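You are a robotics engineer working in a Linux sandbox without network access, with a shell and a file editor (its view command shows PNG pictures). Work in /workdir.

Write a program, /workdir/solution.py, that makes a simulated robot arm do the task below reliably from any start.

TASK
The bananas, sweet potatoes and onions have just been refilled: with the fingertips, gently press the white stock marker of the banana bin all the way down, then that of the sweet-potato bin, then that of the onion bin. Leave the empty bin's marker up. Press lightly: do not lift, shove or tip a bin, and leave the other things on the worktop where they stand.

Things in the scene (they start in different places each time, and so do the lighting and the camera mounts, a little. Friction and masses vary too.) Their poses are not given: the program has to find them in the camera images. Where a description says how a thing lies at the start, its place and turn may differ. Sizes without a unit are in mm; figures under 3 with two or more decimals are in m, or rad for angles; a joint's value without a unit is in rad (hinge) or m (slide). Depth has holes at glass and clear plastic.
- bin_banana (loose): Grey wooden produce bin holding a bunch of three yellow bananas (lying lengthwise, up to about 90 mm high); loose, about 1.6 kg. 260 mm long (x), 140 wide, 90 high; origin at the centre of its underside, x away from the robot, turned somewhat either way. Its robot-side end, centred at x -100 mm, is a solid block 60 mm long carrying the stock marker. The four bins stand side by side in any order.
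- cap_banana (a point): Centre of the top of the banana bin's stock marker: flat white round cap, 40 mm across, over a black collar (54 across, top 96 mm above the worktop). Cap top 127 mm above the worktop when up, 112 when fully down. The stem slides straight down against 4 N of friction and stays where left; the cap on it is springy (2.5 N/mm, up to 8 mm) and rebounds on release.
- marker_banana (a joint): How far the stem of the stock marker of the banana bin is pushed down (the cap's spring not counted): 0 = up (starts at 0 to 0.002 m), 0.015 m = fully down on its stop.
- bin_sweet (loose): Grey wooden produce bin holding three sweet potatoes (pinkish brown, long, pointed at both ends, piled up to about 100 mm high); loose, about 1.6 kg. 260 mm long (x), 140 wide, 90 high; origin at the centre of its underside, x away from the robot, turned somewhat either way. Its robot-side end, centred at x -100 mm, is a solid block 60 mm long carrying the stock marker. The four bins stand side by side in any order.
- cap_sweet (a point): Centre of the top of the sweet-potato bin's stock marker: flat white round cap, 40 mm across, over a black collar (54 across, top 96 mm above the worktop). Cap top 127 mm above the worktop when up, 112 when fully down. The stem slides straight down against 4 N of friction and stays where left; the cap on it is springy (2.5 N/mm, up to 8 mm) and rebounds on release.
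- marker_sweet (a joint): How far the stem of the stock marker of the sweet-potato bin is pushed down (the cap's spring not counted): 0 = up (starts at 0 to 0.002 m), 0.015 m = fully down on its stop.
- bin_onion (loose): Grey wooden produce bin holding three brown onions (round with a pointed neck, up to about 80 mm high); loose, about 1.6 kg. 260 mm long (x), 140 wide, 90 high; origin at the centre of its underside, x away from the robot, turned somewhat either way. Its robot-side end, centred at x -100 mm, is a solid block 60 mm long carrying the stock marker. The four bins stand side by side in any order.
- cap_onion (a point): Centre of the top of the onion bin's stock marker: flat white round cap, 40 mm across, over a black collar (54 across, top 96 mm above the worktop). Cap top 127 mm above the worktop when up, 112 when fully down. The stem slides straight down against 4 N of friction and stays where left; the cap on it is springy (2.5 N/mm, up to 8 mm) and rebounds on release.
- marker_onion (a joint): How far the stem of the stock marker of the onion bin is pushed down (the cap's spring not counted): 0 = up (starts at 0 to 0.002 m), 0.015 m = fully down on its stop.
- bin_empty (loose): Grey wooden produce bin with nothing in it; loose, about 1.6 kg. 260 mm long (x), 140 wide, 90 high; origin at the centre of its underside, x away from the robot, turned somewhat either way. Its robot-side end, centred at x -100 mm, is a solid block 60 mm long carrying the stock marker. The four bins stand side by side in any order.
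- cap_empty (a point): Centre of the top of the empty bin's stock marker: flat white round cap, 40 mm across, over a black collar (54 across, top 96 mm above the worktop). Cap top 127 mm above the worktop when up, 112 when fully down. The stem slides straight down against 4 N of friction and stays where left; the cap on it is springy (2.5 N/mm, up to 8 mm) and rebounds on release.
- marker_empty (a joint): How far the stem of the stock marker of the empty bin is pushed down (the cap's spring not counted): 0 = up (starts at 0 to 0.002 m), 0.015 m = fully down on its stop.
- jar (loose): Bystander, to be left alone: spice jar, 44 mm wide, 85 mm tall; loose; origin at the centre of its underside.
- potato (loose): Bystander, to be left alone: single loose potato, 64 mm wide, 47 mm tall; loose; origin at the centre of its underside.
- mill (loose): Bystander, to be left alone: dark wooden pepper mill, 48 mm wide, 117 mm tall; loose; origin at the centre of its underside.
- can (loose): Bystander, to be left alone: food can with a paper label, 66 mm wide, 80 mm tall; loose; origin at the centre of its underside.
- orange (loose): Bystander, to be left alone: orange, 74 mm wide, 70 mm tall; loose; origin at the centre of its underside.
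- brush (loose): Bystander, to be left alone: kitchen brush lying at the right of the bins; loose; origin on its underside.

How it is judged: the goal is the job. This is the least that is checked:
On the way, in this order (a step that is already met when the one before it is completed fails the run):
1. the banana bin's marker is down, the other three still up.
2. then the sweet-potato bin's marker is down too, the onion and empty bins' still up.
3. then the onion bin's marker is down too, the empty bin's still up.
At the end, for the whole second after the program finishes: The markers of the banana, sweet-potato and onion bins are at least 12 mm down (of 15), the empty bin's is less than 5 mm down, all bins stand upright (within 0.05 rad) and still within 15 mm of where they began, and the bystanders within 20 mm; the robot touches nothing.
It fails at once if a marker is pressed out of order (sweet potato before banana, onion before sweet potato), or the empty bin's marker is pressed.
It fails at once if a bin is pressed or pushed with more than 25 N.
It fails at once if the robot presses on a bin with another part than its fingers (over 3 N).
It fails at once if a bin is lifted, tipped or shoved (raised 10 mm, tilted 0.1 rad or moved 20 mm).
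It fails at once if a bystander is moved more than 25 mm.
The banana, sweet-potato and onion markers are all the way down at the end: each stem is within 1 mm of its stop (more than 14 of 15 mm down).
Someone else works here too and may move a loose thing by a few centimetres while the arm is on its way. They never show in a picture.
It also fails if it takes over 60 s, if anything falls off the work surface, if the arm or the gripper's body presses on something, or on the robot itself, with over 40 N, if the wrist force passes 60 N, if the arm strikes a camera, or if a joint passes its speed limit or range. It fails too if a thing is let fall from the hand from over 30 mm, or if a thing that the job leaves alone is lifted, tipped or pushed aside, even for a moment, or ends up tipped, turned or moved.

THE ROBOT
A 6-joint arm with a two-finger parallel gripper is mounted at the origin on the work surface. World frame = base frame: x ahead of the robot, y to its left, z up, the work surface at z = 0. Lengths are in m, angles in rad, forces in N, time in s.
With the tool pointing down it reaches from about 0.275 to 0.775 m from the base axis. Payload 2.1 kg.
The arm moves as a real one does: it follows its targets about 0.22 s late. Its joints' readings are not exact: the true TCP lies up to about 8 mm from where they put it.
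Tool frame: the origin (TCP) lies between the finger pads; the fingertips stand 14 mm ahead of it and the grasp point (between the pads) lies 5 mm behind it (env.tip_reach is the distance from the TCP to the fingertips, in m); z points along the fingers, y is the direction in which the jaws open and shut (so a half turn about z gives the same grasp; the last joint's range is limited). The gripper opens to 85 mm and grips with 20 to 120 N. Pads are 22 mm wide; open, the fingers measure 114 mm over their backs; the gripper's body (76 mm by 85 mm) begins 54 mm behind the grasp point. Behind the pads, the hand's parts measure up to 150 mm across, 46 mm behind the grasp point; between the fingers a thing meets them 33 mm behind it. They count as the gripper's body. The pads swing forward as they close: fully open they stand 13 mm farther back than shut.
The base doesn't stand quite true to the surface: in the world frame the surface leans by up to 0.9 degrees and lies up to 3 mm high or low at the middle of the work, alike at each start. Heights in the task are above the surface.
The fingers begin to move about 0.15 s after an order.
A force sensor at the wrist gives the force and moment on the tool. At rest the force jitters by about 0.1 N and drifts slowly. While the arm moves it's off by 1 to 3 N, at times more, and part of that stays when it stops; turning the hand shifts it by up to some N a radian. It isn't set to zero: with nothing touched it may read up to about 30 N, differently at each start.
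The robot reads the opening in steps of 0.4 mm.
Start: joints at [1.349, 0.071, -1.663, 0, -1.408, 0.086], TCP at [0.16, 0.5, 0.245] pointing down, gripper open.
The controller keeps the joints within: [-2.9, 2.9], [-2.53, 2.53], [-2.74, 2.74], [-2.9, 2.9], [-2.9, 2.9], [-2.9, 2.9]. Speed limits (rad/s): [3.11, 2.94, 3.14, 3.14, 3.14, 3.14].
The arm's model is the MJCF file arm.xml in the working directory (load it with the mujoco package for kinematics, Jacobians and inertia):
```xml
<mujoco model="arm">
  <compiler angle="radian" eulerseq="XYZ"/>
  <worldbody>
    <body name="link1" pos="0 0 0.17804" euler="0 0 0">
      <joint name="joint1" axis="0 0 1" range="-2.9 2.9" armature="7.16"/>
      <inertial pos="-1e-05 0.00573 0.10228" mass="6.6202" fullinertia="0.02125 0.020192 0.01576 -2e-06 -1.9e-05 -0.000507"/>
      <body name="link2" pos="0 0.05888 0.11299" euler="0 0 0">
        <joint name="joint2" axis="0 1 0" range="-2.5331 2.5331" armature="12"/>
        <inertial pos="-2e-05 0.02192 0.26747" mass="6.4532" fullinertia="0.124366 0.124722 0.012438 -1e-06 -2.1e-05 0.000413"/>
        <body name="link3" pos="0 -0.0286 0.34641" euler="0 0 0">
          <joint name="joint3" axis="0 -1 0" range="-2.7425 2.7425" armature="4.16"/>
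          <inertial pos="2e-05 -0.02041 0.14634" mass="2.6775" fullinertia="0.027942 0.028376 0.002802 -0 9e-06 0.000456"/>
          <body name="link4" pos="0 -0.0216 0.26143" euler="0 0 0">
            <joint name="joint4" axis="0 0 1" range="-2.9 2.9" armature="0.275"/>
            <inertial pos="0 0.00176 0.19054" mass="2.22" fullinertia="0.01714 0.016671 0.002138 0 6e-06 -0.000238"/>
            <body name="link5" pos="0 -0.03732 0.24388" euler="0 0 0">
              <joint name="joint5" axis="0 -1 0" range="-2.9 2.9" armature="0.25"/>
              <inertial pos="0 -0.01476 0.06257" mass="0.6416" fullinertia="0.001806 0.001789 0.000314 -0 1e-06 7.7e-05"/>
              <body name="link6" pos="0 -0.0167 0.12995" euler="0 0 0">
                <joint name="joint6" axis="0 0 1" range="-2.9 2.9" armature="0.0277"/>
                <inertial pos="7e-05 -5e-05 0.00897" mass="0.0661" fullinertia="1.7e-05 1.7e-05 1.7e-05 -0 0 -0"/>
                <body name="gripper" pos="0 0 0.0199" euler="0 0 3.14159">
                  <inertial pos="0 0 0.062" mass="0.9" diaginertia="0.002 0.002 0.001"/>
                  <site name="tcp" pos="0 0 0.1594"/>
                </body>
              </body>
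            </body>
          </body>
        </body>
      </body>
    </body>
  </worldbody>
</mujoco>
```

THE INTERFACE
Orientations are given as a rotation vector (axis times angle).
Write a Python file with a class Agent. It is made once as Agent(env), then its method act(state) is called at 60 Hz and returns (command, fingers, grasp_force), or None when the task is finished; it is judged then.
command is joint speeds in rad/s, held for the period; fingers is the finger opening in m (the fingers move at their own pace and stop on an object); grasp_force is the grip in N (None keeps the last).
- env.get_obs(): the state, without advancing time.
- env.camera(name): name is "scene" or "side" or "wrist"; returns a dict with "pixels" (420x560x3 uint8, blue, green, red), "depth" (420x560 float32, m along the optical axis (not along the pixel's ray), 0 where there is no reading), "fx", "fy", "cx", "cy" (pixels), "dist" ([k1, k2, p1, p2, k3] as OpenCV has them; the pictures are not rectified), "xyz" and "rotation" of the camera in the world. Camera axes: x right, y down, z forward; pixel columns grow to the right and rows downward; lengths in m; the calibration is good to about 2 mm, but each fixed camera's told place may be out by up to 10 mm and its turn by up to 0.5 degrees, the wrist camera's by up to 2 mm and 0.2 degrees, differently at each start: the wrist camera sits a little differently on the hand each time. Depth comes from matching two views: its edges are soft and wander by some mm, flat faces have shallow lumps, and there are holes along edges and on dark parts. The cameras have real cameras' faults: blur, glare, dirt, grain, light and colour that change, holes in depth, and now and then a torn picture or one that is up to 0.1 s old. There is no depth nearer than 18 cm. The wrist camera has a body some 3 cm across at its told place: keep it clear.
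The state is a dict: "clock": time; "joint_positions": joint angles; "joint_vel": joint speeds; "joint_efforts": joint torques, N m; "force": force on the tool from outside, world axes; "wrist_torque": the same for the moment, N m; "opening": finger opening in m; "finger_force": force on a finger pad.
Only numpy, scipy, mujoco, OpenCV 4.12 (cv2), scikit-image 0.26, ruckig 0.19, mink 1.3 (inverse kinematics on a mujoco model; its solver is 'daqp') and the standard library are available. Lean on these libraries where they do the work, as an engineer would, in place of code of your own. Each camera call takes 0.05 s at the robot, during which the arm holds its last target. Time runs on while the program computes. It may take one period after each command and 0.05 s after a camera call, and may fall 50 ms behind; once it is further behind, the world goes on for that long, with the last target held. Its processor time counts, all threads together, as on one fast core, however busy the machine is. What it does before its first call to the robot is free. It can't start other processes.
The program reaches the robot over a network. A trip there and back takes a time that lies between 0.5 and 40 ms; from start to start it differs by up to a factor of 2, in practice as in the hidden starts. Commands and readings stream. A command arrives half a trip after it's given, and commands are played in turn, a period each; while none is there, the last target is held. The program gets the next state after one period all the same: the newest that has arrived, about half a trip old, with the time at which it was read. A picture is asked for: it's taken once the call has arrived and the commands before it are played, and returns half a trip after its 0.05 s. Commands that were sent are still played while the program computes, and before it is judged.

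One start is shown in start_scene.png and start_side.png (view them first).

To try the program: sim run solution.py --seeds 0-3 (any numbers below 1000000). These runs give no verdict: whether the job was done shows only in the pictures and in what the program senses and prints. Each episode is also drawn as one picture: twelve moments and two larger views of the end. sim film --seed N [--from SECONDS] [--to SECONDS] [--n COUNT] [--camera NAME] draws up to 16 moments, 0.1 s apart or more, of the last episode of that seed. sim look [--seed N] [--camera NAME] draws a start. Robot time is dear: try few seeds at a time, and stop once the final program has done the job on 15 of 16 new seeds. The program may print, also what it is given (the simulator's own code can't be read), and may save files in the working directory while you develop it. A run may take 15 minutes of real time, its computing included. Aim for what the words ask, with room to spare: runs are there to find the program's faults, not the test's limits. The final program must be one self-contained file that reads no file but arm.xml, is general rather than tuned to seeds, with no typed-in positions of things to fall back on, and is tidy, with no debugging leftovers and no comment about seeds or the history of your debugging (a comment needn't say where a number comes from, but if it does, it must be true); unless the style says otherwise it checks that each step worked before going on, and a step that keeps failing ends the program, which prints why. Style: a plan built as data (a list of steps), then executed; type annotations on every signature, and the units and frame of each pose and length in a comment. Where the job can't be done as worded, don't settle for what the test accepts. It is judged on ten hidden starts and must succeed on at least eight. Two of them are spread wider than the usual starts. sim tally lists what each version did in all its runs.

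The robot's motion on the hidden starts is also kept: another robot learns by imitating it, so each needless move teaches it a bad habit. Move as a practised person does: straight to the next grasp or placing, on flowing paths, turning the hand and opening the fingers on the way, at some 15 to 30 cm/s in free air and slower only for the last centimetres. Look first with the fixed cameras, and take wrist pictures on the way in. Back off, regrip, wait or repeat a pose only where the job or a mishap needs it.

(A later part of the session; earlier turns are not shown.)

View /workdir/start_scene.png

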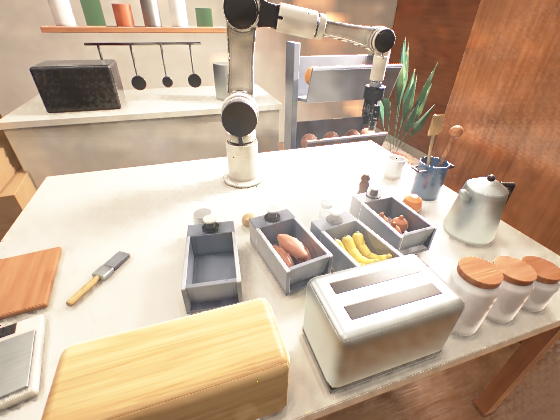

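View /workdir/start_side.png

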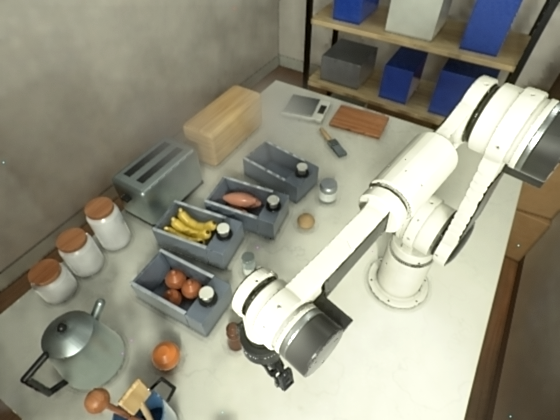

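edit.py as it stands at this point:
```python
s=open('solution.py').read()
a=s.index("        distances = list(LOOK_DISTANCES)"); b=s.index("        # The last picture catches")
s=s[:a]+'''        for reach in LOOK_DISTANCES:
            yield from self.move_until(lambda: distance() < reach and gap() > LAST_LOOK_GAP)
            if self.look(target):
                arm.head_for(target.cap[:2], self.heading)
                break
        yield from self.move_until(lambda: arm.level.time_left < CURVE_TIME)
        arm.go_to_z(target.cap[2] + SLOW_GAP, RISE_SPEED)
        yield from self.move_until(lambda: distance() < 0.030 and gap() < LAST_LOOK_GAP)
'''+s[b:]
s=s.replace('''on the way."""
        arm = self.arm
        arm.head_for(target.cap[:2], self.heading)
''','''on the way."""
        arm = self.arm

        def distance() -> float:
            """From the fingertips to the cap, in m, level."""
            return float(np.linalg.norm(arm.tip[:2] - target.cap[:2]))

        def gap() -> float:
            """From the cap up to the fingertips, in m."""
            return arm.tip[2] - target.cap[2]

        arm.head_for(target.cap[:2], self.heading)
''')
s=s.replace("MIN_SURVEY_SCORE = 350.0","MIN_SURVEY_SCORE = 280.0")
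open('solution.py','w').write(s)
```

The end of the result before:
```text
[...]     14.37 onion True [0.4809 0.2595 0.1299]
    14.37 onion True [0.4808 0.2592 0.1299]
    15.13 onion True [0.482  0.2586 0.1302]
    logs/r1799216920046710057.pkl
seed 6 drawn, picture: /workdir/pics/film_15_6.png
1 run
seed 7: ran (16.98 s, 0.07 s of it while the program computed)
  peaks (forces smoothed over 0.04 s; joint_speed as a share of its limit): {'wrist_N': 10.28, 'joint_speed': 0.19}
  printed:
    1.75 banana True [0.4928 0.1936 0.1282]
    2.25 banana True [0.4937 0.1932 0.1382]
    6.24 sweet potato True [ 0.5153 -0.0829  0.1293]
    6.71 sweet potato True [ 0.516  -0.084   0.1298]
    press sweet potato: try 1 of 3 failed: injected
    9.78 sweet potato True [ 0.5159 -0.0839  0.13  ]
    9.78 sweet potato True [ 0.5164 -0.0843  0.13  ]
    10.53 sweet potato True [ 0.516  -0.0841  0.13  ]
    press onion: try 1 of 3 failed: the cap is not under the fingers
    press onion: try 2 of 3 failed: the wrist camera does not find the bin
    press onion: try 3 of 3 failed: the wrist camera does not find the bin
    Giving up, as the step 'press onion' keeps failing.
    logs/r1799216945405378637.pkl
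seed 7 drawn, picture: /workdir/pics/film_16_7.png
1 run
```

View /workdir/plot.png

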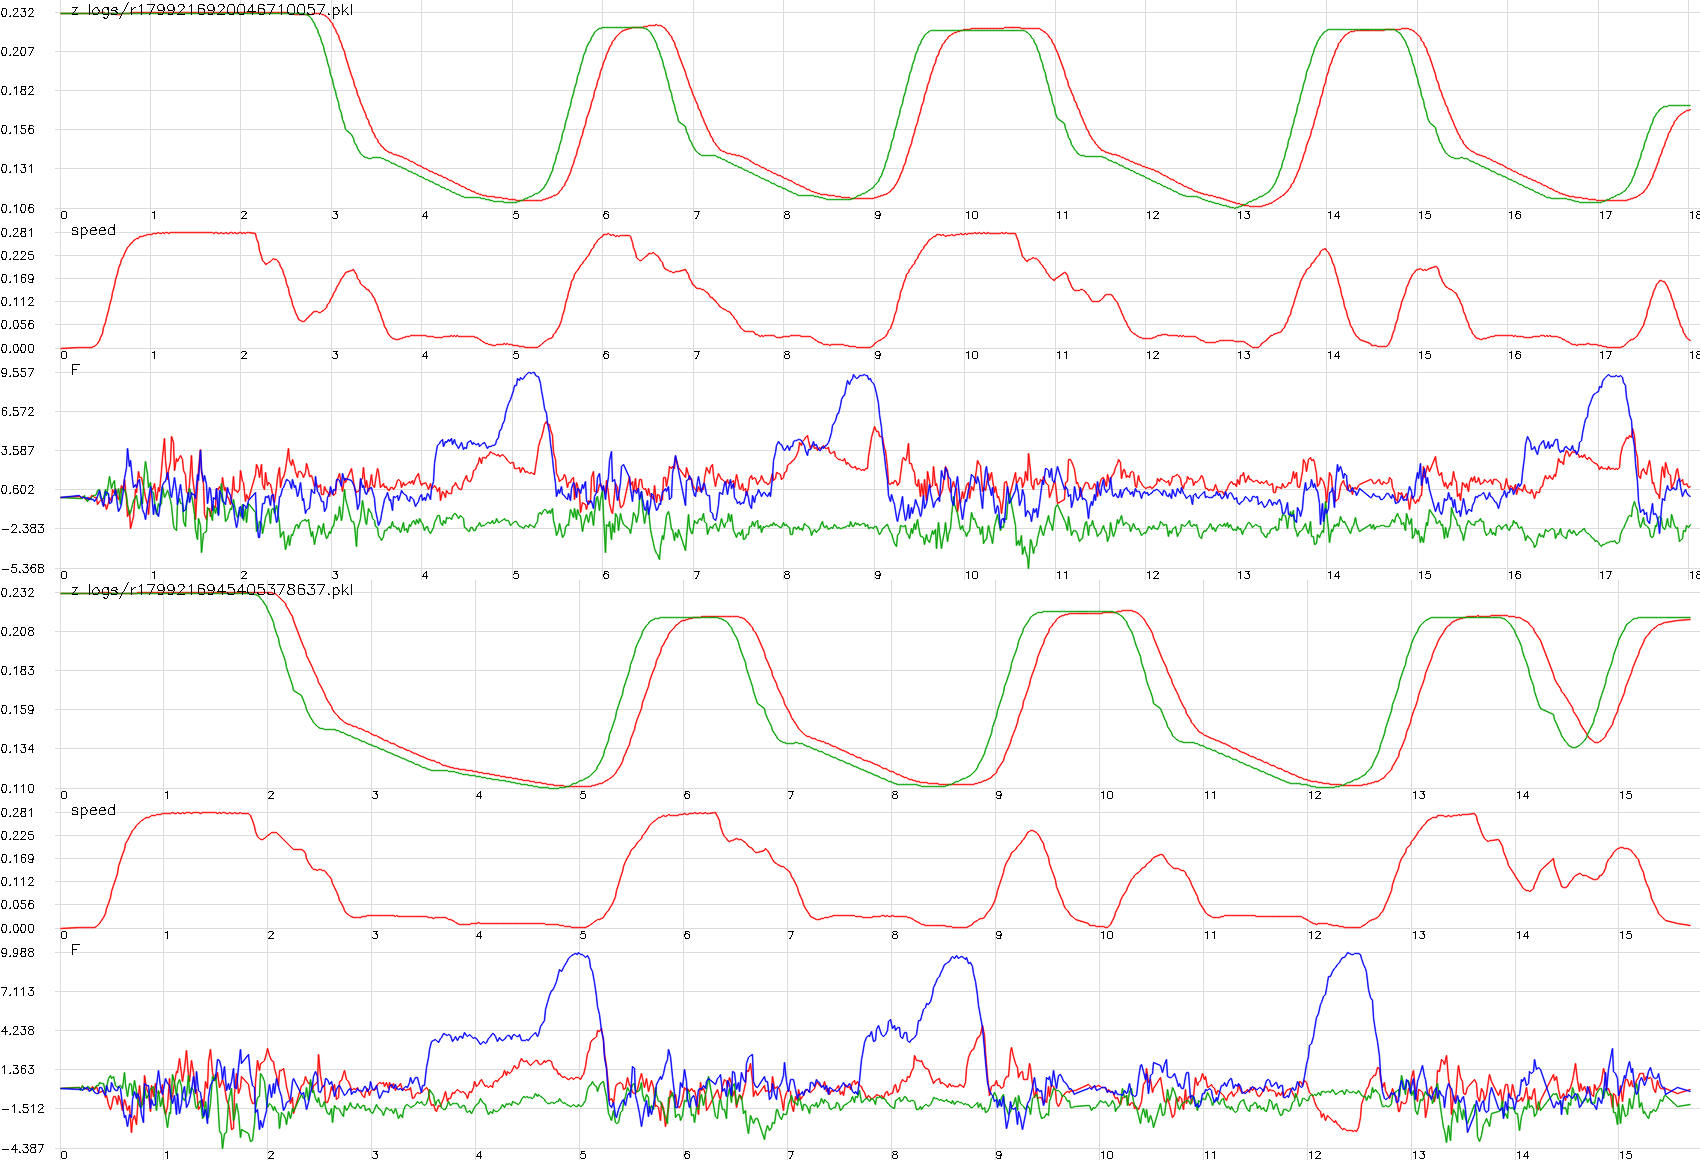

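```bash
cd /workdir; mv logs/* old/; cat > t4.py <<'E'
import pickle,glob,numpy as np,solution as S,sys
v=S.Vision(); orig=S.Vision.name_bins; M=[]
def nb(bins,looks):
    cost=np.nansum(((looks[None]-np.array(list(S.LOOKS.values()))[:,None])/S.LOOK_SPREAD)**2,-1)
    o=S.linear_sum_assignment(cost)[1]; c=cost[:,o]; sw=c+c.T-np.diag(c)[:,None]-np.diag(c)
    M.append(round(sw[np.triu_indices(4,1)].min())); return orig(bins,looks)
S.Vision.name_bins=staticmethod(nb)
sets=[[d['scene'],d['side']] for d in (pickle.load(open(f,'rb')) for f in sorted(glob.glob('data/*.pkl')))] if len(sys.argv)<2 else [[p[4] for p in pickle.load(open(f,'rb'))[1][:2]] for f in sys.argv[1:]]
for ps in sets:
    M.clear(); ref=v.survey(ps); out=[]
    for p in ps:
        try: b=v.survey([p]); out.append(round(1e3*max(np.linalg.norm(b[k].cap-ref[k].cap) for k in b)))
        except S.StepFailed as e: out.append(str(e))
    print('margins both/scene/side',M,'single-camera worst diff mm',out)
E
python t4.py; awk 'length>100' solution.py; cat solution.py
```

```text
margins both/scene/side [37, 38, 37] single-camera worst diff mm [13, 6]
margins both/scene/side [38, 36, 39] single-camera worst diff mm [12, 13]
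margins both/scene/side [35, 31, 36] single-camera worst diff mm [8, 12]
margins both/scene/side [35, 33, 33] single-camera worst diff mm [13, 13]
margins both/scene/side [39, 40, 33] single-camera worst diff mm [5, 7]
margins both/scene/side [37, 33, 38] single-camera worst diff mm [4, 9]
margins both/scene/side [38, 33, 38] single-camera worst diff mm [10, 12]
margins both/scene/side [36, 37, 30] single-camera worst diff mm [12, 9]
"""Press the stock markers of the banana, sweet-potato and onion bins, in that order.

The fixed cameras find the bins and tell them apart by their contents. The wrist camera finds
each cap again on the way in, and the shut fingertips press it until the force sensor feels the
stem's stop.

Units are m, rad, s and N. Poses are in the world (base) frame unless a comment says otherwise.
"Height" is measured from the worktop. The "cap frame" of a bin has its origin under the cap's
centre, x along the bin towards its contents, and z up.
"""
from __future__ import annotations

from collections import deque
from dataclasses import dataclass
from typing import Any, Callable, Generator

import cv2
import mink
import mujoco
import numpy as np
import ruckig
from scipy import fft
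from scipy.optimize import linear_sum_assignment
from scipy.spatial.transform import Rotation

Array = np.ndarray
Picture = dict[str, Any]
State = dict[str, Any]
Motion = Generator[Array, None, None]  # yields joint speeds (rad/s), once a control period


@dataclass(frozen=True)
class Step:
    action: str  # "survey", "press" or "withdraw"
    produce: str = ""  # the bin that a press is for


PLAN = [
    Step("survey"),
    Step("press", "banana"),
    Step("press", "sweet potato"),
    Step("press", "onion"),
    Step("withdraw"),
]
TRIES = 3  # of each step
PERIOD = 1 / 60  # s

# The bins: lengths in m, in the cap frame.
BIN_ENDS = (-0.030, 0.230)  # x of the outer faces
BLOCK_END = 0.030  # x of the solid block's inner face
BIN_HALF_WIDTH = 0.070
BIN_WALL = 0.015  # as thick as it looks in the depth pictures
BIN_HEIGHT = 0.090
CAP_RADIUS = 0.020
CAP_UP = 0.127  # height of the cap's top
STROKE = 0.015  # from there down to the stem's stop
CAP_SPRING = 2500.0  # N/m

# Perception.
WORK_AREA = np.array([[0.15, -0.65], [0.85, 0.65]])  # m, world x, y: low and high corner
CELL = 0.005  # m, side of a map cell
BANDS = ((0.072, 0.102), (0.106, 0.140), (-0.020, 0.040))  # m, heights of rim, cap and floor
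YAWS = np.radians(np.arange(-60, 61, 5))  # rad about world z, the bin headings tried
MIN_SURVEY_SCORE = 280.0  # template score of a bin, summed over the fixed cameras
MIN_WRIST_SCORE = 200.0  # and in one wrist picture
SEARCH = 0.080  # m, how far from its expected place the wrist camera looks for a cap
# Share of warm-coloured points, their hue (0 red, 1 yellow) and the pile's height (m).
LOOKS = {
    "banana": (0.95, 0.76, 0.073),
    "sweet potato": (0.85, 0.25, 0.091),
    "onion": (0.78, 0.30, 0.066),
    "empty": (0.0, np.nan, np.nan),
}
LOOK_SPREAD = np.array([0.15, 0.10, 0.006])  # how much each of the three may vary
MIN_NAMING_MARGIN = 6.0  # squared spreads by which swapping two names must fit worse

# Motion. A gap is the distance of the fingertips above a raised cap's top.
TRAVEL_SPEED = 0.28  # m/s
TURN_SPEED = 1.3  # rad/s
RISE_SPEED = 0.22  # m/s
PRESS_SPEED = 0.028  # m/s
VIEW_GAP = 0.090  # m, on the way between caps: the wrist camera has depth on them from here
LAST_LOOK_GAP = 0.076  # m, not much lower the fingers begin to hide the cap
SLOW_GAP = 0.008  # m, the fingertips go at PRESS_SPEED below this
LEAVE_GAP = 0.040  # m, at the end
LOOK_DISTANCES = (0.12, 0.06)  # m, level, from the cap: first wrist picture, and its spare
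STAND_BACK = 0.050  # m, against the hand's heading: a search is made from there
CURVE_TIME = 0.42  # s, the descent begins this long before the level travel ends

# Pressing: forces on the fingertips in N, along world z unless sideways.
TOUCH_FORCE = 2.0
SEATED_FORCE = 8.0  # twice the stem's friction, so only its stop can bear it
AIM_FORCE = 11.5  # aimed for, so that SEATED_FORCE is passed without creeping up on it
MAX_SIDE_FORCE = 8.0
PRESS_TIMEOUT = 4.0  # s


class StepFailed(Exception):
    """A step's check did not hold; the message says why."""


@dataclass
class Bin:
    cap: Array  # m, world: centre of the cap's top when the marker is up
    yaw: float  # rad about world z: the cap frame's x axis


@dataclass
class Cloud:
    points: Array  # m, world, one row a point
    colours: Array  # blue, green, red
    heights: Array  # m above the worktop
    worktop: Array  # world plane z = a x + b y + c, as (a, b, c); c in m


def to_cap_frame(xy: Array, origin: Array, yaw: float) -> Array:
    """World x, y (m) in the cap frame at world `origin` (m) with heading `yaw` (rad)."""
    c, s = np.cos(yaw), np.sin(yaw)
    return (xy - origin) @ np.array([[c, -s], [s, c]])


class BinMatcher:
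    """Scores every cap place and heading in a map by correlation with a bin's plan view."""

    def __init__(self, size: Array) -> None:
        """`size` is the map's extent in world x and y (m)."""
        self.shape = tuple(np.round(size / CELL).astype(int) + 1)
        reach = round((BIN_ENDS[1] + 0.040) / CELL)  # cells, from the cap to the template's edge
        self.padded = tuple(fft.next_fast_len(n + reach, real=True) for n in self.shape)
        axes = [np.fft.fftfreq(n, 1 / n) * CELL for n in self.padded]
        offsets = np.stack(np.meshgrid(*axes, indexing="ij"), -1)
        self.spectra = np.stack([fft.rfft2(self.template(offsets, a)).conj() for a in YAWS])

    @staticmethod
    def template(offsets: Array, yaw: float) -> Array:
        """The weight of a point in each height band, at world `offsets` (m) from the cap."""
        x, y = np.moveaxis(to_cap_frame(offsets, np.zeros(2), yaw), -1, 0)
        radius = np.hypot(x, y)
        outside = np.maximum.reduce([BIN_ENDS[0] - x, x - BIN_ENDS[1], abs(y) - BIN_HALF_WIDTH])
        body = outside < CELL / 2
        hollow = (x > BLOCK_END + CELL) & (outside < -BIN_WALL)
        cap = radius < CAP_RADIUS + CELL / 2
        around = (outside > 0.008) & (outside < 0.025)
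        return np.stack([
            1.0 * (body & ~hollow & ~cap) - 0.7 * around - 0.25 * hollow,
            3.0 * cap - 1.0 * (body & (radius > CAP_RADIUS + 0.012)),
            -1.5 * ((outside < -CELL) & (x < BLOCK_END - CELL)),
        ]).astype(np.float32)

    def scores(self, cloud: Cloud, corner: Array, yaws: Array | slice = slice(None)) -> Array:
        """Scores by heading, x cell and y cell; `corner` is the world x, y (m) of cell 0, 0."""
        cells = np.round((cloud.points[:, :2] - corner) / CELL).astype(int)
        on_map = np.all((cells >= 0) & (cells < self.shape), axis=1)
        layers = np.zeros((len(BANDS), *self.padded), np.float32)
        for layer, (low, high) in zip(layers, BANDS):
            layer[tuple(cells[on_map & (cloud.heights > low) & (cloud.heights < high)].T)] = 1
        product = (self.spectra[yaws] * fft.rfft2(layers)).sum(axis=1)
        return fft.irfft2(product, self.padded)[:, : self.shape[0], : self.shape[1]]


class Vision:
    """Finds the bins and their caps in the cameras' pictures."""

    WINDOW = np.array([[-0.14, -0.20], [0.22, 0.20]])  # m, world x, y about a cap: wrist map

    def __init__(self) -> None:
        self.wide = BinMatcher(WORK_AREA[1] - WORK_AREA[0])
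        self.near = BinMatcher(self.WINDOW[1] - self.WINDOW[0])
        self.rays: dict[tuple[float, int], Array] = {}

    def pixel_rays(self, picture: Picture, stride: int) -> Array:
        """Each `stride`-th pixel's ray in the camera frame, scaled to unit depth."""
        key = (picture["fx"], stride)
        if key not in self.rays:
            rows, cols = picture["depth"].shape
            grid = np.dstack(np.meshgrid(np.arange(0, cols, stride), np.arange(0, rows, stride)))
            matrix = np.array([[picture["fx"], 0, picture["cx"]],
                               [0, picture["fy"], picture["cy"]], [0, 0, 1]])
            flat = cv2.undistortPoints(grid.reshape(-1, 1, 2).astype(np.float32), matrix,
                                       np.asarray(picture["dist"]))
            self.rays[key] = np.dstack([flat.reshape(grid.shape), np.ones(grid.shape[:2])])
        return self.rays[key]

    def cloud(self, picture: Picture, area: Array, stride: int) -> Cloud | None:
        """The points over `area` (m, world x, y corners); None if no worktop is seen there."""
        depth = picture["depth"][::stride, ::stride].ravel()
        turn = Rotation.from_rotvec(picture["rotation"]).as_matrix()
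        rays = self.pixel_rays(picture, stride).reshape(-1, 3)
        points = (rays * depth[:, None]) @ turn.T + picture["xyz"]
        x, y, z = points.T
        keep = ((depth > 0) & (x > area[0, 0]) & (x < area[1, 0]) & (y > area[0, 1])
                & (y < area[1, 1]) & (z > -0.05) & (z < 0.2))
        points = points[keep]
        low = points[points[:, 2] < 0.045][::4]
        if len(low) < 100:
            return None
        design = np.column_stack([low[:, :2], np.ones(len(low))])
        worktop = np.array([0.0, 0.0, np.median(low[:, 2])])
        for tolerance in (0.020, 0.010, 0.006, 0.004):  # m
            flat = abs(design @ worktop - low[:, 2]) < tolerance
            worktop = np.linalg.lstsq(design[flat], low[flat, 2], rcond=None)[0]
        colours = picture["pixels"][::stride, ::stride].reshape(-1, 3)[keep]
        return Cloud(points, colours, points[:, 2] - points[:, :2] @ worktop[:2] - worktop[2],
                     worktop)

    def survey(self, pictures: list[Picture]) -> dict[str, Bin]:
        """All four bins by their contents, from the fixed cameras' pictures."""
        clouds = [c for c in (self.cloud(p, WORK_AREA, 1) for p in pictures) if c is not None]
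        if not clouds:
            raise StepFailed("the fixed cameras do not see the worktop")
        scores = [self.wide.scores(cloud, WORK_AREA[0]) for cloud in clouds]
        # The cameras disagree a little, so each one's best within `slack` cells counts.
        slack = 3
        kernel = np.ones((2 * slack + 1, 2 * slack + 1), np.uint8)
        total = sum(np.stack([cv2.dilate(plane, kernel) for plane in s]) for s in scores)
        places = np.moveaxis(np.indices(self.wide.shape), 0, -1) * CELL + WORK_AREA[0]
        bins, looks = [], []
        for _ in LOOKS:
            if total.max() < MIN_SURVEY_SCORE:
                raise StepFailed(f"only {len(bins)} of the {len(LOOKS)} bins are seen")
            a, i, j = np.unravel_index(total.argmax(), total.shape)
            nearby = np.all(abs(places - places[i, j]) < (slack + 0.5) * CELL, axis=-1)
            caps, weights, seen = [], [], []
            for cloud, score in zip(clouds, scores):
                xy = places[nearby][score[a][nearby].argmax()]
                caps.append([*xy, cloud.worktop @ [*xy, 1] + CAP_UP])
                weights.append(max(score[a][nearby].max(), 1.0))
                seen.append(self.contents(cloud, xy, YAWS[a]))
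            bins.append(Bin(np.average(caps, axis=0, weights=weights), YAWS[a]))
            looks.append(self.describe(np.vstack(seen)))
            x, y = np.moveaxis(to_cap_frame(places, places[i, j], YAWS[a]), -1, 0)
            total[:, (abs(x) < BIN_ENDS[1]) & (abs(y) < 1.6 * BIN_HALF_WIDTH)] = 0
        return self.name_bins(bins, np.array(looks))

    @staticmethod
    def contents(cloud: Cloud, cap: Array, yaw: float) -> Array:
        """Blue, green, red (worktop = 1) and height (m) of the points inside a bin.

        `cap` (m, x and y) and `yaw` (rad) are the bin's pose in the world.
        """
        x, y = to_cap_frame(cloud.points[:, :2], cap, yaw).T
        inside = ((x > BLOCK_END + BIN_WALL) & (x < BIN_ENDS[1] - BIN_WALL - 2 * CELL)
                  & (abs(y) < BIN_HALF_WIDTH - BIN_WALL - CELL) & (cloud.heights < CAP_UP))
        white = np.median(cloud.colours[abs(cloud.heights) < 0.005][::10], axis=0)
        return np.column_stack([(cloud.colours[inside] + 1.0) / (white + 1.0),
                                cloud.heights[inside]])

    @staticmethod
    def describe(contents: Array) -> tuple[float, float, float]:
        """The measures listed in LOOKS, for one bin's contents; nan where there is none."""
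        if len(contents) < 30:
            return np.nan, np.nan, np.nan
        warm = contents[:, 2] - contents[:, 0] > 0.08 * contents[:, :3].sum(axis=1)
        if warm.mean() < 0.25:
            return warm.mean(), np.nan, np.nan
        blue, green, red = np.median(contents[warm, :3], axis=0)
        return warm.mean(), (green - blue) / (red - blue), np.percentile(contents[warm, 3], 90)

    @staticmethod
    def name_bins(bins: list[Bin], looks: Array) -> dict[str, Bin]:
        """Gives each bin a different name, and refuses if swapping two would fit about as well."""
        misfit = (looks[None] - np.array(list(LOOKS.values()))[:, None]) / LOOK_SPREAD
        cost = np.nansum(misfit**2, axis=-1)
        _, order = linear_sum_assignment(cost)
        cost = cost[:, order]
        swap = cost + cost.T - np.diag(cost)[:, None] - np.diag(cost)
        if swap[np.triu_indices(len(bins), 1)].min() < MIN_NAMING_MARGIN:
            raise StepFailed("the bins' contents cannot be told apart")
        return {name: bins[k] for name, k in zip(LOOKS, order)}

    def find_cap(self, picture: Picture, expected: Bin) -> Bin | None:
        """The bin near `expected` as a wrist picture shows it; None if its cap is not seen."""
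        area = expected.cap[:2] + self.WINDOW
        cloud = self.cloud(picture, area, 3)
        if cloud is None:
            return None
        yaws = np.flatnonzero(abs(YAWS - expected.yaw) < np.radians(21))
        scores = self.near.scores(cloud, area[0], yaws)
        places = np.moveaxis(np.indices(self.near.shape), 0, -1) * CELL + area[0]
        scores[:, np.linalg.norm(places - expected.cap[:2], axis=-1) > SEARCH] = 0
        a, i, j = np.unravel_index(scores.argmax(), scores.shape)
        if scores[a, i, j] < MIN_WRIST_SCORE:
            return None
        xy, yaw = places[i, j], YAWS[yaws[a]]
        # The block's top beside the collar gives the height, wherever the marker stands.
        x, y = to_cap_frame(cloud.points[:, :2], xy, yaw).T
        block = ((abs(x) < CAP_RADIUS) & (abs(y) > 0.033) & (abs(y) < BIN_HALF_WIDTH - 0.010)
                 & (abs(cloud.heights - BIN_HEIGHT) < 0.015))
        if block.sum() < 40:
            return None
        block_top = np.median(cloud.points[block, 2])
        # The cap's outline sharpens the place, unless glare or the fingers leave too little of it.
        top = cloud.points[(np.hypot(x, y) < CAP_RADIUS + 0.010)
                           & (cloud.points[:, 2] > block_top + 0.018)]
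        if len(top) >= 40:
            top = top[top[:, 2] > np.median(top[:, 2]) - 0.004]
            centre, radius = cv2.minEnclosingCircle(1000 * top[:, :2].astype(np.float32))  # mm
            if abs(radius / 1000 - CAP_RADIUS) < 0.003:
                xy = np.array(centre) / 1000
        return Bin(np.array([*xy, block_top - BIN_HEIGHT + CAP_UP]), yaw)


class Profile:
    """A jerk-limited motion of some axes, whose goal may change on the way."""

    def __init__(self, start: Array, acceleration: list[float], jerk: list[float]) -> None:
        """`start` is in m or rad, axis by axis; the limits are in those units per s^2 and s^3."""
        self.generator = ruckig.Ruckig(len(start), PERIOD)
        self.input = ruckig.InputParameter(len(start))
        self.output = ruckig.OutputParameter(len(start))
        self.input.current_position = list(start)
        self.input.max_acceleration = acceleration
        self.input.max_jerk = jerk
        self.input.synchronization = ruckig.Synchronization.Phase
        self.aim(start, [1.0] * len(start))

    @property
    def position(self) -> Array:
        """Where the axes are commanded to be now (m or rad)."""
        return np.array(self.input.current_position)

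    def aim(self, goal: Array | list[float], speed: list[float]) -> None:
        """Comes to rest at `goal` (m or rad), no faster than `speed` (m/s or rad/s)."""
        self.input.target_position = list(goal)
        self.input.max_velocity = speed
        self.time_left = np.inf  # s

    def advance(self) -> None:
        self.generator.update(self.input, self.output)
        self.output.pass_to_input(self.input)
        self.time_left = max(self.output.trajectory.duration - self.output.time, 0.0)


class Arm:
    """Leads the fingertips, pointing down, along a level and an upright profile."""

    def __init__(self, tip_reach: float) -> None:
        model = mujoco.MjModel.from_xml_path("arm.xml")
        self.tip_reach = tip_reach  # m, tool z: from the TCP to the fingertips
        self.target = mink.Configuration(model)
        self.measured = mink.Configuration(model)
        self.task = mink.FrameTask("tcp", "site", position_cost=1.0, orientation_cost=0.5)
        self.limits = [mink.ConfigurationLimit(model),
                       mink.VelocityLimit(model, {model.joint(k).name: 2.2 for k in range(6)})]

    def start(self, state: State) -> None:
        """Starts both profiles at the present pose."""
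        self.sense(state)
        self.target.update(state["joint_positions"])
        turn = self.target.get_transform_frame_to_world("tcp", "site").rotation().as_matrix()
        yaw = np.arctan2(turn[1, 0], turn[0, 0])
        # World x, y (m) and the heading of tool x (rad); world z (m).
        self.level = Profile(np.array([*self.tip[:2], yaw]), [0.9, 0.9, 4.0], [6.0, 6.0, 25.0])
        self.upright = Profile(self.tip[2:], [1.0], [8.0])

    def sense(self, state: State) -> None:
        """Updates the fingertips' measured place (m, world) and velocity (m/s, world)."""
        self.measured.update(state["joint_positions"])
        pose = self.measured.get_transform_frame_to_world("tcp", "site")
        self.tip = pose.apply(np.array([0.0, 0.0, self.tip_reach]))
        twist = self.measured.get_frame_jacobian("tcp", "site") @ state["joint_vel"]
        self.velocity = pose.rotation().apply(twist[:3])

    def head_for(self, xy: Array, yaw: float) -> None:
        """Aims the fingertips straight at world `xy` (m) with the hand's heading `yaw` (rad)."""
        way = abs(xy - self.level.position[:2])
        share = np.maximum(way / max(np.linalg.norm(way), 1e-6), 0.3)
        self.level.aim([*xy, yaw], [*(TRAVEL_SPEED * share), TURN_SPEED])

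    def go_to_z(self, z: float, speed: float) -> None:
        """Aims the fingertips at world `z` (m), no faster than `speed` (m/s)."""
        self.upright.aim([z], [speed])

    def advance(self) -> Array:
        """The joint speeds (rad/s) that follow the profiles for one period."""
        self.level.advance()
        self.upright.advance()
        x, y, yaw = self.level.position
        down = mink.SO3.from_z_radians(yaw) @ mink.SO3.from_x_radians(np.pi)
        tcp = np.array([x, y, self.upright.position[0] + self.tip_reach])
        self.task.set_target(mink.SE3.from_rotation_and_translation(down, tcp))
        speeds = mink.solve_ik(self.target, [self.task], PERIOD, "daqp", 1e-8, limits=self.limits)
        self.target.integrate_inplace(speeds, PERIOD)
        return speeds


class Agent:
    """Executes PLAN, one control period a call."""

    def __init__(self, env: Any) -> None:
        cv2.setNumThreads(1)
        self.env = env
        self.vision = Vision()
        self.arm = Arm(env.tip_reach)
        self.state: State = {}
        self.bins: dict[str, Bin] = {}
        self.heading = 0.0  # rad about world z: tool x, which puts the camera over the bins
        self.forces: deque[Array] = deque(maxlen=10)  # N, world: the latest readings
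        self.program = self.execute(PLAN)

    def act(self, state: State) -> tuple[Array, float, float] | None:
        self.state = state
        self.arm.sense(state)
        self.forces.append(np.array(state["force"]))
        speeds = next(self.program, None)
        return None if speeds is None else (speeds, 0.0, 20.0)  # fingers shut, lightest grip

    def execute(self, plan: list[Step]) -> Motion:
        """Runs the steps in turn. One that fails TRIES times ends the run, clear of the bins."""
        self.arm.start(self.state)
        actions = {"survey": self.survey, "press": self.press, "withdraw": self.withdraw}
        for step in plan:
            name = f"{step.action} {step.produce}".strip()
            for attempt in range(1, TRIES + 1):
                try:
                    yield from actions[step.action](step, attempt)
                    break
                except StepFailed as failure:
                    print(f"{name}: try {attempt} of {TRIES} failed: {failure}")
            else:
                print(f"Giving up, as the step '{name}' keeps failing.")
                if step.action == "press":
                    yield from self.rise_clear()
                return

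    def move_until(self, done: Callable[[], bool], timeout: float = 8.0) -> Motion:
        """Follows the profiles until `done`, for at most `timeout` (s)."""
        deadline = self.state["clock"] + timeout
        while not done():
            if self.state["clock"] > deadline:
                raise StepFailed("the arm did not get where it was sent")
            yield self.arm.advance()

    def survey(self, step: Step, attempt: int) -> Motion:
        """Finds and names the bins with the fixed cameras."""
        if attempt > 1:
            resume = self.state["clock"] + 0.3  # s, for a passing camera fault to clear
            yield from self.move_until(lambda: self.state["clock"] > resume)
        self.bins = self.vision.survey([self.env.camera(name) for name in ("scene", "side")])
        self.heading = float(np.mean([b.yaw for b in self.bins.values()]))

    def press(self, step: Step, attempt: int) -> Motion:
        """Goes to a bin's marker and presses it onto its stop."""
        target = self.bins[step.produce]
        yield from self.lift_off(target)
        if attempt > 1:
            yield from self.search(target)
        yield from self.approach(target)
        yield from self.push(target)

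    def withdraw(self, step: Step, attempt: int) -> Motion:
        """Leaves the last cap, and checks that the fingertips are well above it."""
        yield from self.rise_clear()
        if self.arm.tip[2] < max(b.cap[2] for b in self.bins.values()) + LEAVE_GAP / 2:
            raise StepFailed("the fingertips are still near the caps")

    def rise_clear(self) -> Motion:
        arm = self.arm
        yield from self.ease_off()
        z = max(b.cap[2] for b in self.bins.values()) + LEAVE_GAP  # m, world
        arm.go_to_z(max(z, arm.upright.position[0]), RISE_SPEED)
        while max(arm.upright.time_left, arm.level.time_left) > 0 or abs(arm.velocity[2]) > 0.02:
            yield arm.advance()

    def ease_off(self) -> Motion:
        """Unloads a cap slowly: a sharp reversal of the joints would drag it sideways."""
        arm = self.arm
        if arm.tip[2] < max(b.cap[2] for b in self.bins.values()):
            unloaded = arm.tip[2] + SEATED_FORCE / CAP_SPRING  # m, world z
            arm.go_to_z(unloaded + STROKE, PRESS_SPEED)
            while arm.upright.position[0] < unloaded:
                yield arm.advance()

    def lift_off(self, target: Bin) -> Motion:
        """Starts up to the viewing height, and returns once level travel is safe."""
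        arm = self.arm
        yield from self.ease_off()
        arm.go_to_z(max(target.cap[2] + VIEW_GAP, arm.upright.position[0]), RISE_SPEED)
        yield from self.move_until(lambda: arm.upright.position[0] > target.cap[2])

    def look(self, target: Bin) -> bool:
        """Corrects `target` from a wrist picture; False if the picture does not show it."""
        found = self.vision.find_cap(self.env.camera("wrist"), target)
        if found is None:
            return False
        if self.arm.velocity[2] < -0.02:
            # A late picture taken on the way down shows things too low, the unsafe side.
            found.cap[2] = max(found.cap[2], target.cap[2])
        target.cap, target.yaw = found.cap, found.yaw
        return True

    def search(self, target: Bin) -> Motion:
        """Looks for a lost cap from a standstill, where the fingers cannot hide it."""
        arm = self.arm
        ahead = np.array([np.cos(self.heading), np.sin(self.heading)])
        arm.head_for(target.cap[:2] - STAND_BACK * ahead, self.heading)
        yield from self.move_until(lambda: max(arm.level.time_left, arm.upright.time_left) == 0
                                   and np.linalg.norm(arm.velocity) < 0.02)
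        if not (self.look(target) or self.look(target)):
            raise StepFailed("the wrist camera does not find the bin")

    def approach(self, target: Bin) -> Motion:
        """Curves down to SLOW_GAP over the cap, taking wrist pictures on the way."""
        arm = self.arm

        def distance() -> float:
            """From the fingertips to the cap, in m, level."""
            return float(np.linalg.norm(arm.tip[:2] - target.cap[:2]))

        def gap() -> float:
            """From the cap up to the fingertips, in m."""
            return arm.tip[2] - target.cap[2]

        arm.head_for(target.cap[:2], self.heading)
        for reach in LOOK_DISTANCES:
            yield from self.move_until(lambda: distance() < reach and gap() > LAST_LOOK_GAP)
            if self.look(target):
                arm.head_for(target.cap[:2], self.heading)
                break
        yield from self.move_until(lambda: arm.level.time_left < CURVE_TIME)
        arm.go_to_z(target.cap[2] + SLOW_GAP, RISE_SPEED)
        yield from self.move_until(lambda: distance() < 0.030 and gap() < LAST_LOOK_GAP)
        # The last picture catches a bin that was moved while the arm was on its way.
        if not (self.look(target) or self.look(target)):
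            raise StepFailed("the cap is not under the fingers")
        if np.linalg.norm(target.cap[:2] - arm.level.position[:2]) > 0.002:
            arm.head_for(target.cap[:2], self.heading)
        arm.go_to_z(target.cap[2] + SLOW_GAP, RISE_SPEED)
        yield from self.move_until(lambda: arm.upright.time_left < 0.09
                                   and arm.level.time_left < 0.25)
        if self.state["opening"] > 0.004:
            raise StepFailed("the fingers are not shut")

    def push(self, target: Bin) -> Motion:
        """Presses until the stem's stop bears SEATED_FORCE, and checks that it was the stop."""
        arm = self.arm
        stop = target.cap[2] - STROKE  # m, world z of the unloaded cap's top on the stop
        goal = stop - 0.003
        arm.go_to_z(goal, PRESS_SPEED)
        yield from self.move_until(lambda: arm.tip[2] < target.cap[2] + 0.004)
        zero = np.mean(self.forces, axis=0)
        touched = arm.tip[2]  # m, world z at which the fingertips were last free
        deadline = self.state["clock"] + PRESS_TIMEOUT
        while (force := np.mean(list(self.forces)[-4:], axis=0) - zero)[2] < SEATED_FORCE:
            if force[2] < TOUCH_FORCE:
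                touched = arm.tip[2]
            if touched < stop - 0.006:
                raise StepFailed("the fingertips missed the cap")
            if np.linalg.norm(force[:2]) > MAX_SIDE_FORCE:
                raise StepFailed("the fingertips push the bin sideways")
            if self.state["clock"] > deadline:
                raise StepFailed("the stem's stop was not felt in time")
            # The arm follows late, so it is only sent as far on as the cap's spring can take.
            goal = min(goal, arm.tip[2] - (AIM_FORCE - force[2]) / CAP_SPRING)
            arm.go_to_z(goal, PRESS_SPEED)
            yield arm.advance()
        full_stroke = touched - arm.tip[2] > STROKE - 0.0005
        at_seen_stop = arm.tip[2] < stop - 0.001
        if not (full_stroke or at_seen_stop):
            raise StepFailed("the marker resists before its stop")
```

```bash
cd /workdir; cat > edit.py <<'E'
s=open('solution.py').read()
def rep(a,b):
    global s
    assert s.count(a)==1,a
    s=s.replace(a,b)
rep("# as thick as it looks in the depth pictures","# allowance for a wall, including the depth pictures' soft edges")
rep('''"Height" is measured from the worktop. The "cap frame" of a bin has its origin under the cap's
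centre, x along the bin towards its contents, and z up.''','''"Height" is measured from the worktop. The "cap frame" of a bin has its origin on the worktop
under the cap's centre, x along the bin towards its contents, and z up.''')
rep('''        radius = np.hypot(x, y)
        outside =''','''        radius = np.hypot(x, y)  # m, from the cap's axis
        # How far outside the bin's outline, in m; negative within it.
        outside =''')
rep("        x, y, z = points.T\n","        x, y, z = points.T  # m, world\n")
rep("        low = points[points[:, 2] < 0.045][::4]\n","        low = points[points[:, 2] < 0.045][::4]  # m, world: mostly worktop\n")
rep("        xy, yaw = places[i, j], YAWS[yaws[a]]\n","        xy, yaw = places[i, j], YAWS[yaws[a]]  # m and rad, world\n")
rep("        x, y = to_cap_frame(cloud.points[:, :2], xy, yaw).T\n","        x, y = to_cap_frame(cloud.points[:, :2], xy, yaw).T  # m, cap frame\n")
rep("        block_top = np.median(cloud.points[block, 2])\n","        block_top = np.median(cloud.points[block, 2])  # m, world z\n")
rep("        self.target = mink.Configuration(model)\n","        self.tip = np.zeros(3)  # m, world: the fingertips as measured\n        self.velocity = np.zeros(3)  # m/s, world\n        self.target = mink.Configuration(model)\n")
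rep('''        self.limits = [mink.ConfigurationLimit(model),
                       mink.VelocityLimit(model, {model.joint(k).name: 2.2 for k in range(6)})]
''','''        speeds = {model.joint(k).name: JOINT_SPEED for k in range(model.njnt)}
        self.limits = [mink.ConfigurationLimit(model), mink.VelocityLimit(model, speeds)]
''')
rep("TURN_SPEED = 1.3  # rad/s\n","TURN_SPEED = 1.3  # rad/s\nJOINT_SPEED = 2.2  # rad/s, the most for any joint\n")
rep("        tcp = np.array([x, y, self.upright.position[0] + self.tip_reach])\n","        tcp = np.array([x, y, self.upright.position[0] + self.tip_reach])  # m, world\n")
rep("    def advance(self) -> None:\n",'    def advance(self) -> None:\n        """Moves on by one period."""\n')
rep("    def rise_clear(self) -> Motion:\n",'    def rise_clear(self) -> Motion:\n        """Rises to at least LEAVE_GAP and comes to rest."""\n')
rep("distance() < 0.030 and","distance() < LAST_LOOK_DISTANCE and")
rep("SLOW_GAP = 0.008","LAST_LOOK_DISTANCE = 0.030  # m, level, from the cap\nSLOW_GAP = 0.008")
rep("arm.level.position[:2]) > 0.002:","arm.level.position[:2]) > 0.002:  # m")
rep('''        yield from self.move_until(lambda: arm.upright.time_left < 0.09
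''','''        # The push takes over just before the profiles come to rest (times in s).
        yield from self.move_until(lambda: arm.upright.time_left < 0.09
''')
rep('''["opening"] > 0.004:''','''["opening"] > 0.004:  # m''')
rep("        goal = stop - 0.003\n","        goal = stop - 0.003  # m, world z: the spring is partly squeezed there\n")
rep("        zero = np.mean(self.forces, axis=0)\n","        zero = np.mean(self.forces, axis=0)  # N, world: read some mm above the cap\n")
rep("if touched < stop - 0.006:","if touched < stop - 0.006:  # m; still above the collar and the produce")
rep("STROKE - 0.0005\n","STROKE - 0.0005  # m, by feel\n")
rep("arm.tip[2] < stop - 0.001\n","arm.tip[2] < stop - 0.001  # m, by sight\n")
open('solution.py','w').write(s)
E
python edit.py; awk 'length>100' solution.py; cat > fuzz.py <<'E'
import numpy as np, solution as S
rng=np.random.default_rng(0); a=S.Arm(.014); err=0; N=6000; worst=0
def run(p,c):
    n=0
    while not c(): p.advance(); n+=1; assert n<900
for k in range(N):
    try:
        a.level=L=S.Profile(np.array([.16,.5,1.26]),[.9,.9,4.],[6.,6.,25.]); yaw=rng.uniform(-.3,.3)
        U=S.Profile(np.array([.231]),[1.],[8.])
        for h in range(3):
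            g=np.array([rng.uniform(.33,.58),rng.uniform(-.45,.45)]); a.head_for(g,yaw); tl=rng.uniform(.2,.6)
            run(L,lambda:L.time_left<tl); g=g+rng.normal(0,rng.choice([.001,.006,.03]),2); a.head_for(g,yaw)
            run(L,lambda:L.time_left<.42)
            for _ in range(rng.integers(15,35)): L.advance()
            g=g+rng.normal(0,rng.choice([.002,.02]),2); a.head_for(g,yaw); run(L,lambda:L.time_left==0)
            if k%4==0:
                z=.127+rng.normal(0,.003); U.aim([z+.008],[.22])
                for _ in range(rng.integers(20,35)): U.advance()
                U.aim([z+.008+rng.uniform(0,.002)],[.22]); run(U,lambda:U.time_left<.09); goal=z-.018
                for i in range(80):
                    if i>50: goal-=max(0,rng.normal(0,.0002))
                    U.aim([goal],[.028]); U.advance()
                U.aim([z],[.028]); run(U,lambda:U.position[0]>z-.014); U.aim([z+.09],[.22]); run(U,lambda:U.time_left==0)
    except Exception as e:
        err+=1
        if err<3: print(type(e),str(e)[:900])
print(err,'of',N)
E
time python fuzz.py
```

```text
        yield from self.move_until(lambda: distance() < LAST_LOOK_DISTANCE and gap() < LAST_LOOK_GAP)
0 of 6000

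real	0m4.244s
user	0m4.752s
sys	0m0.072s
```

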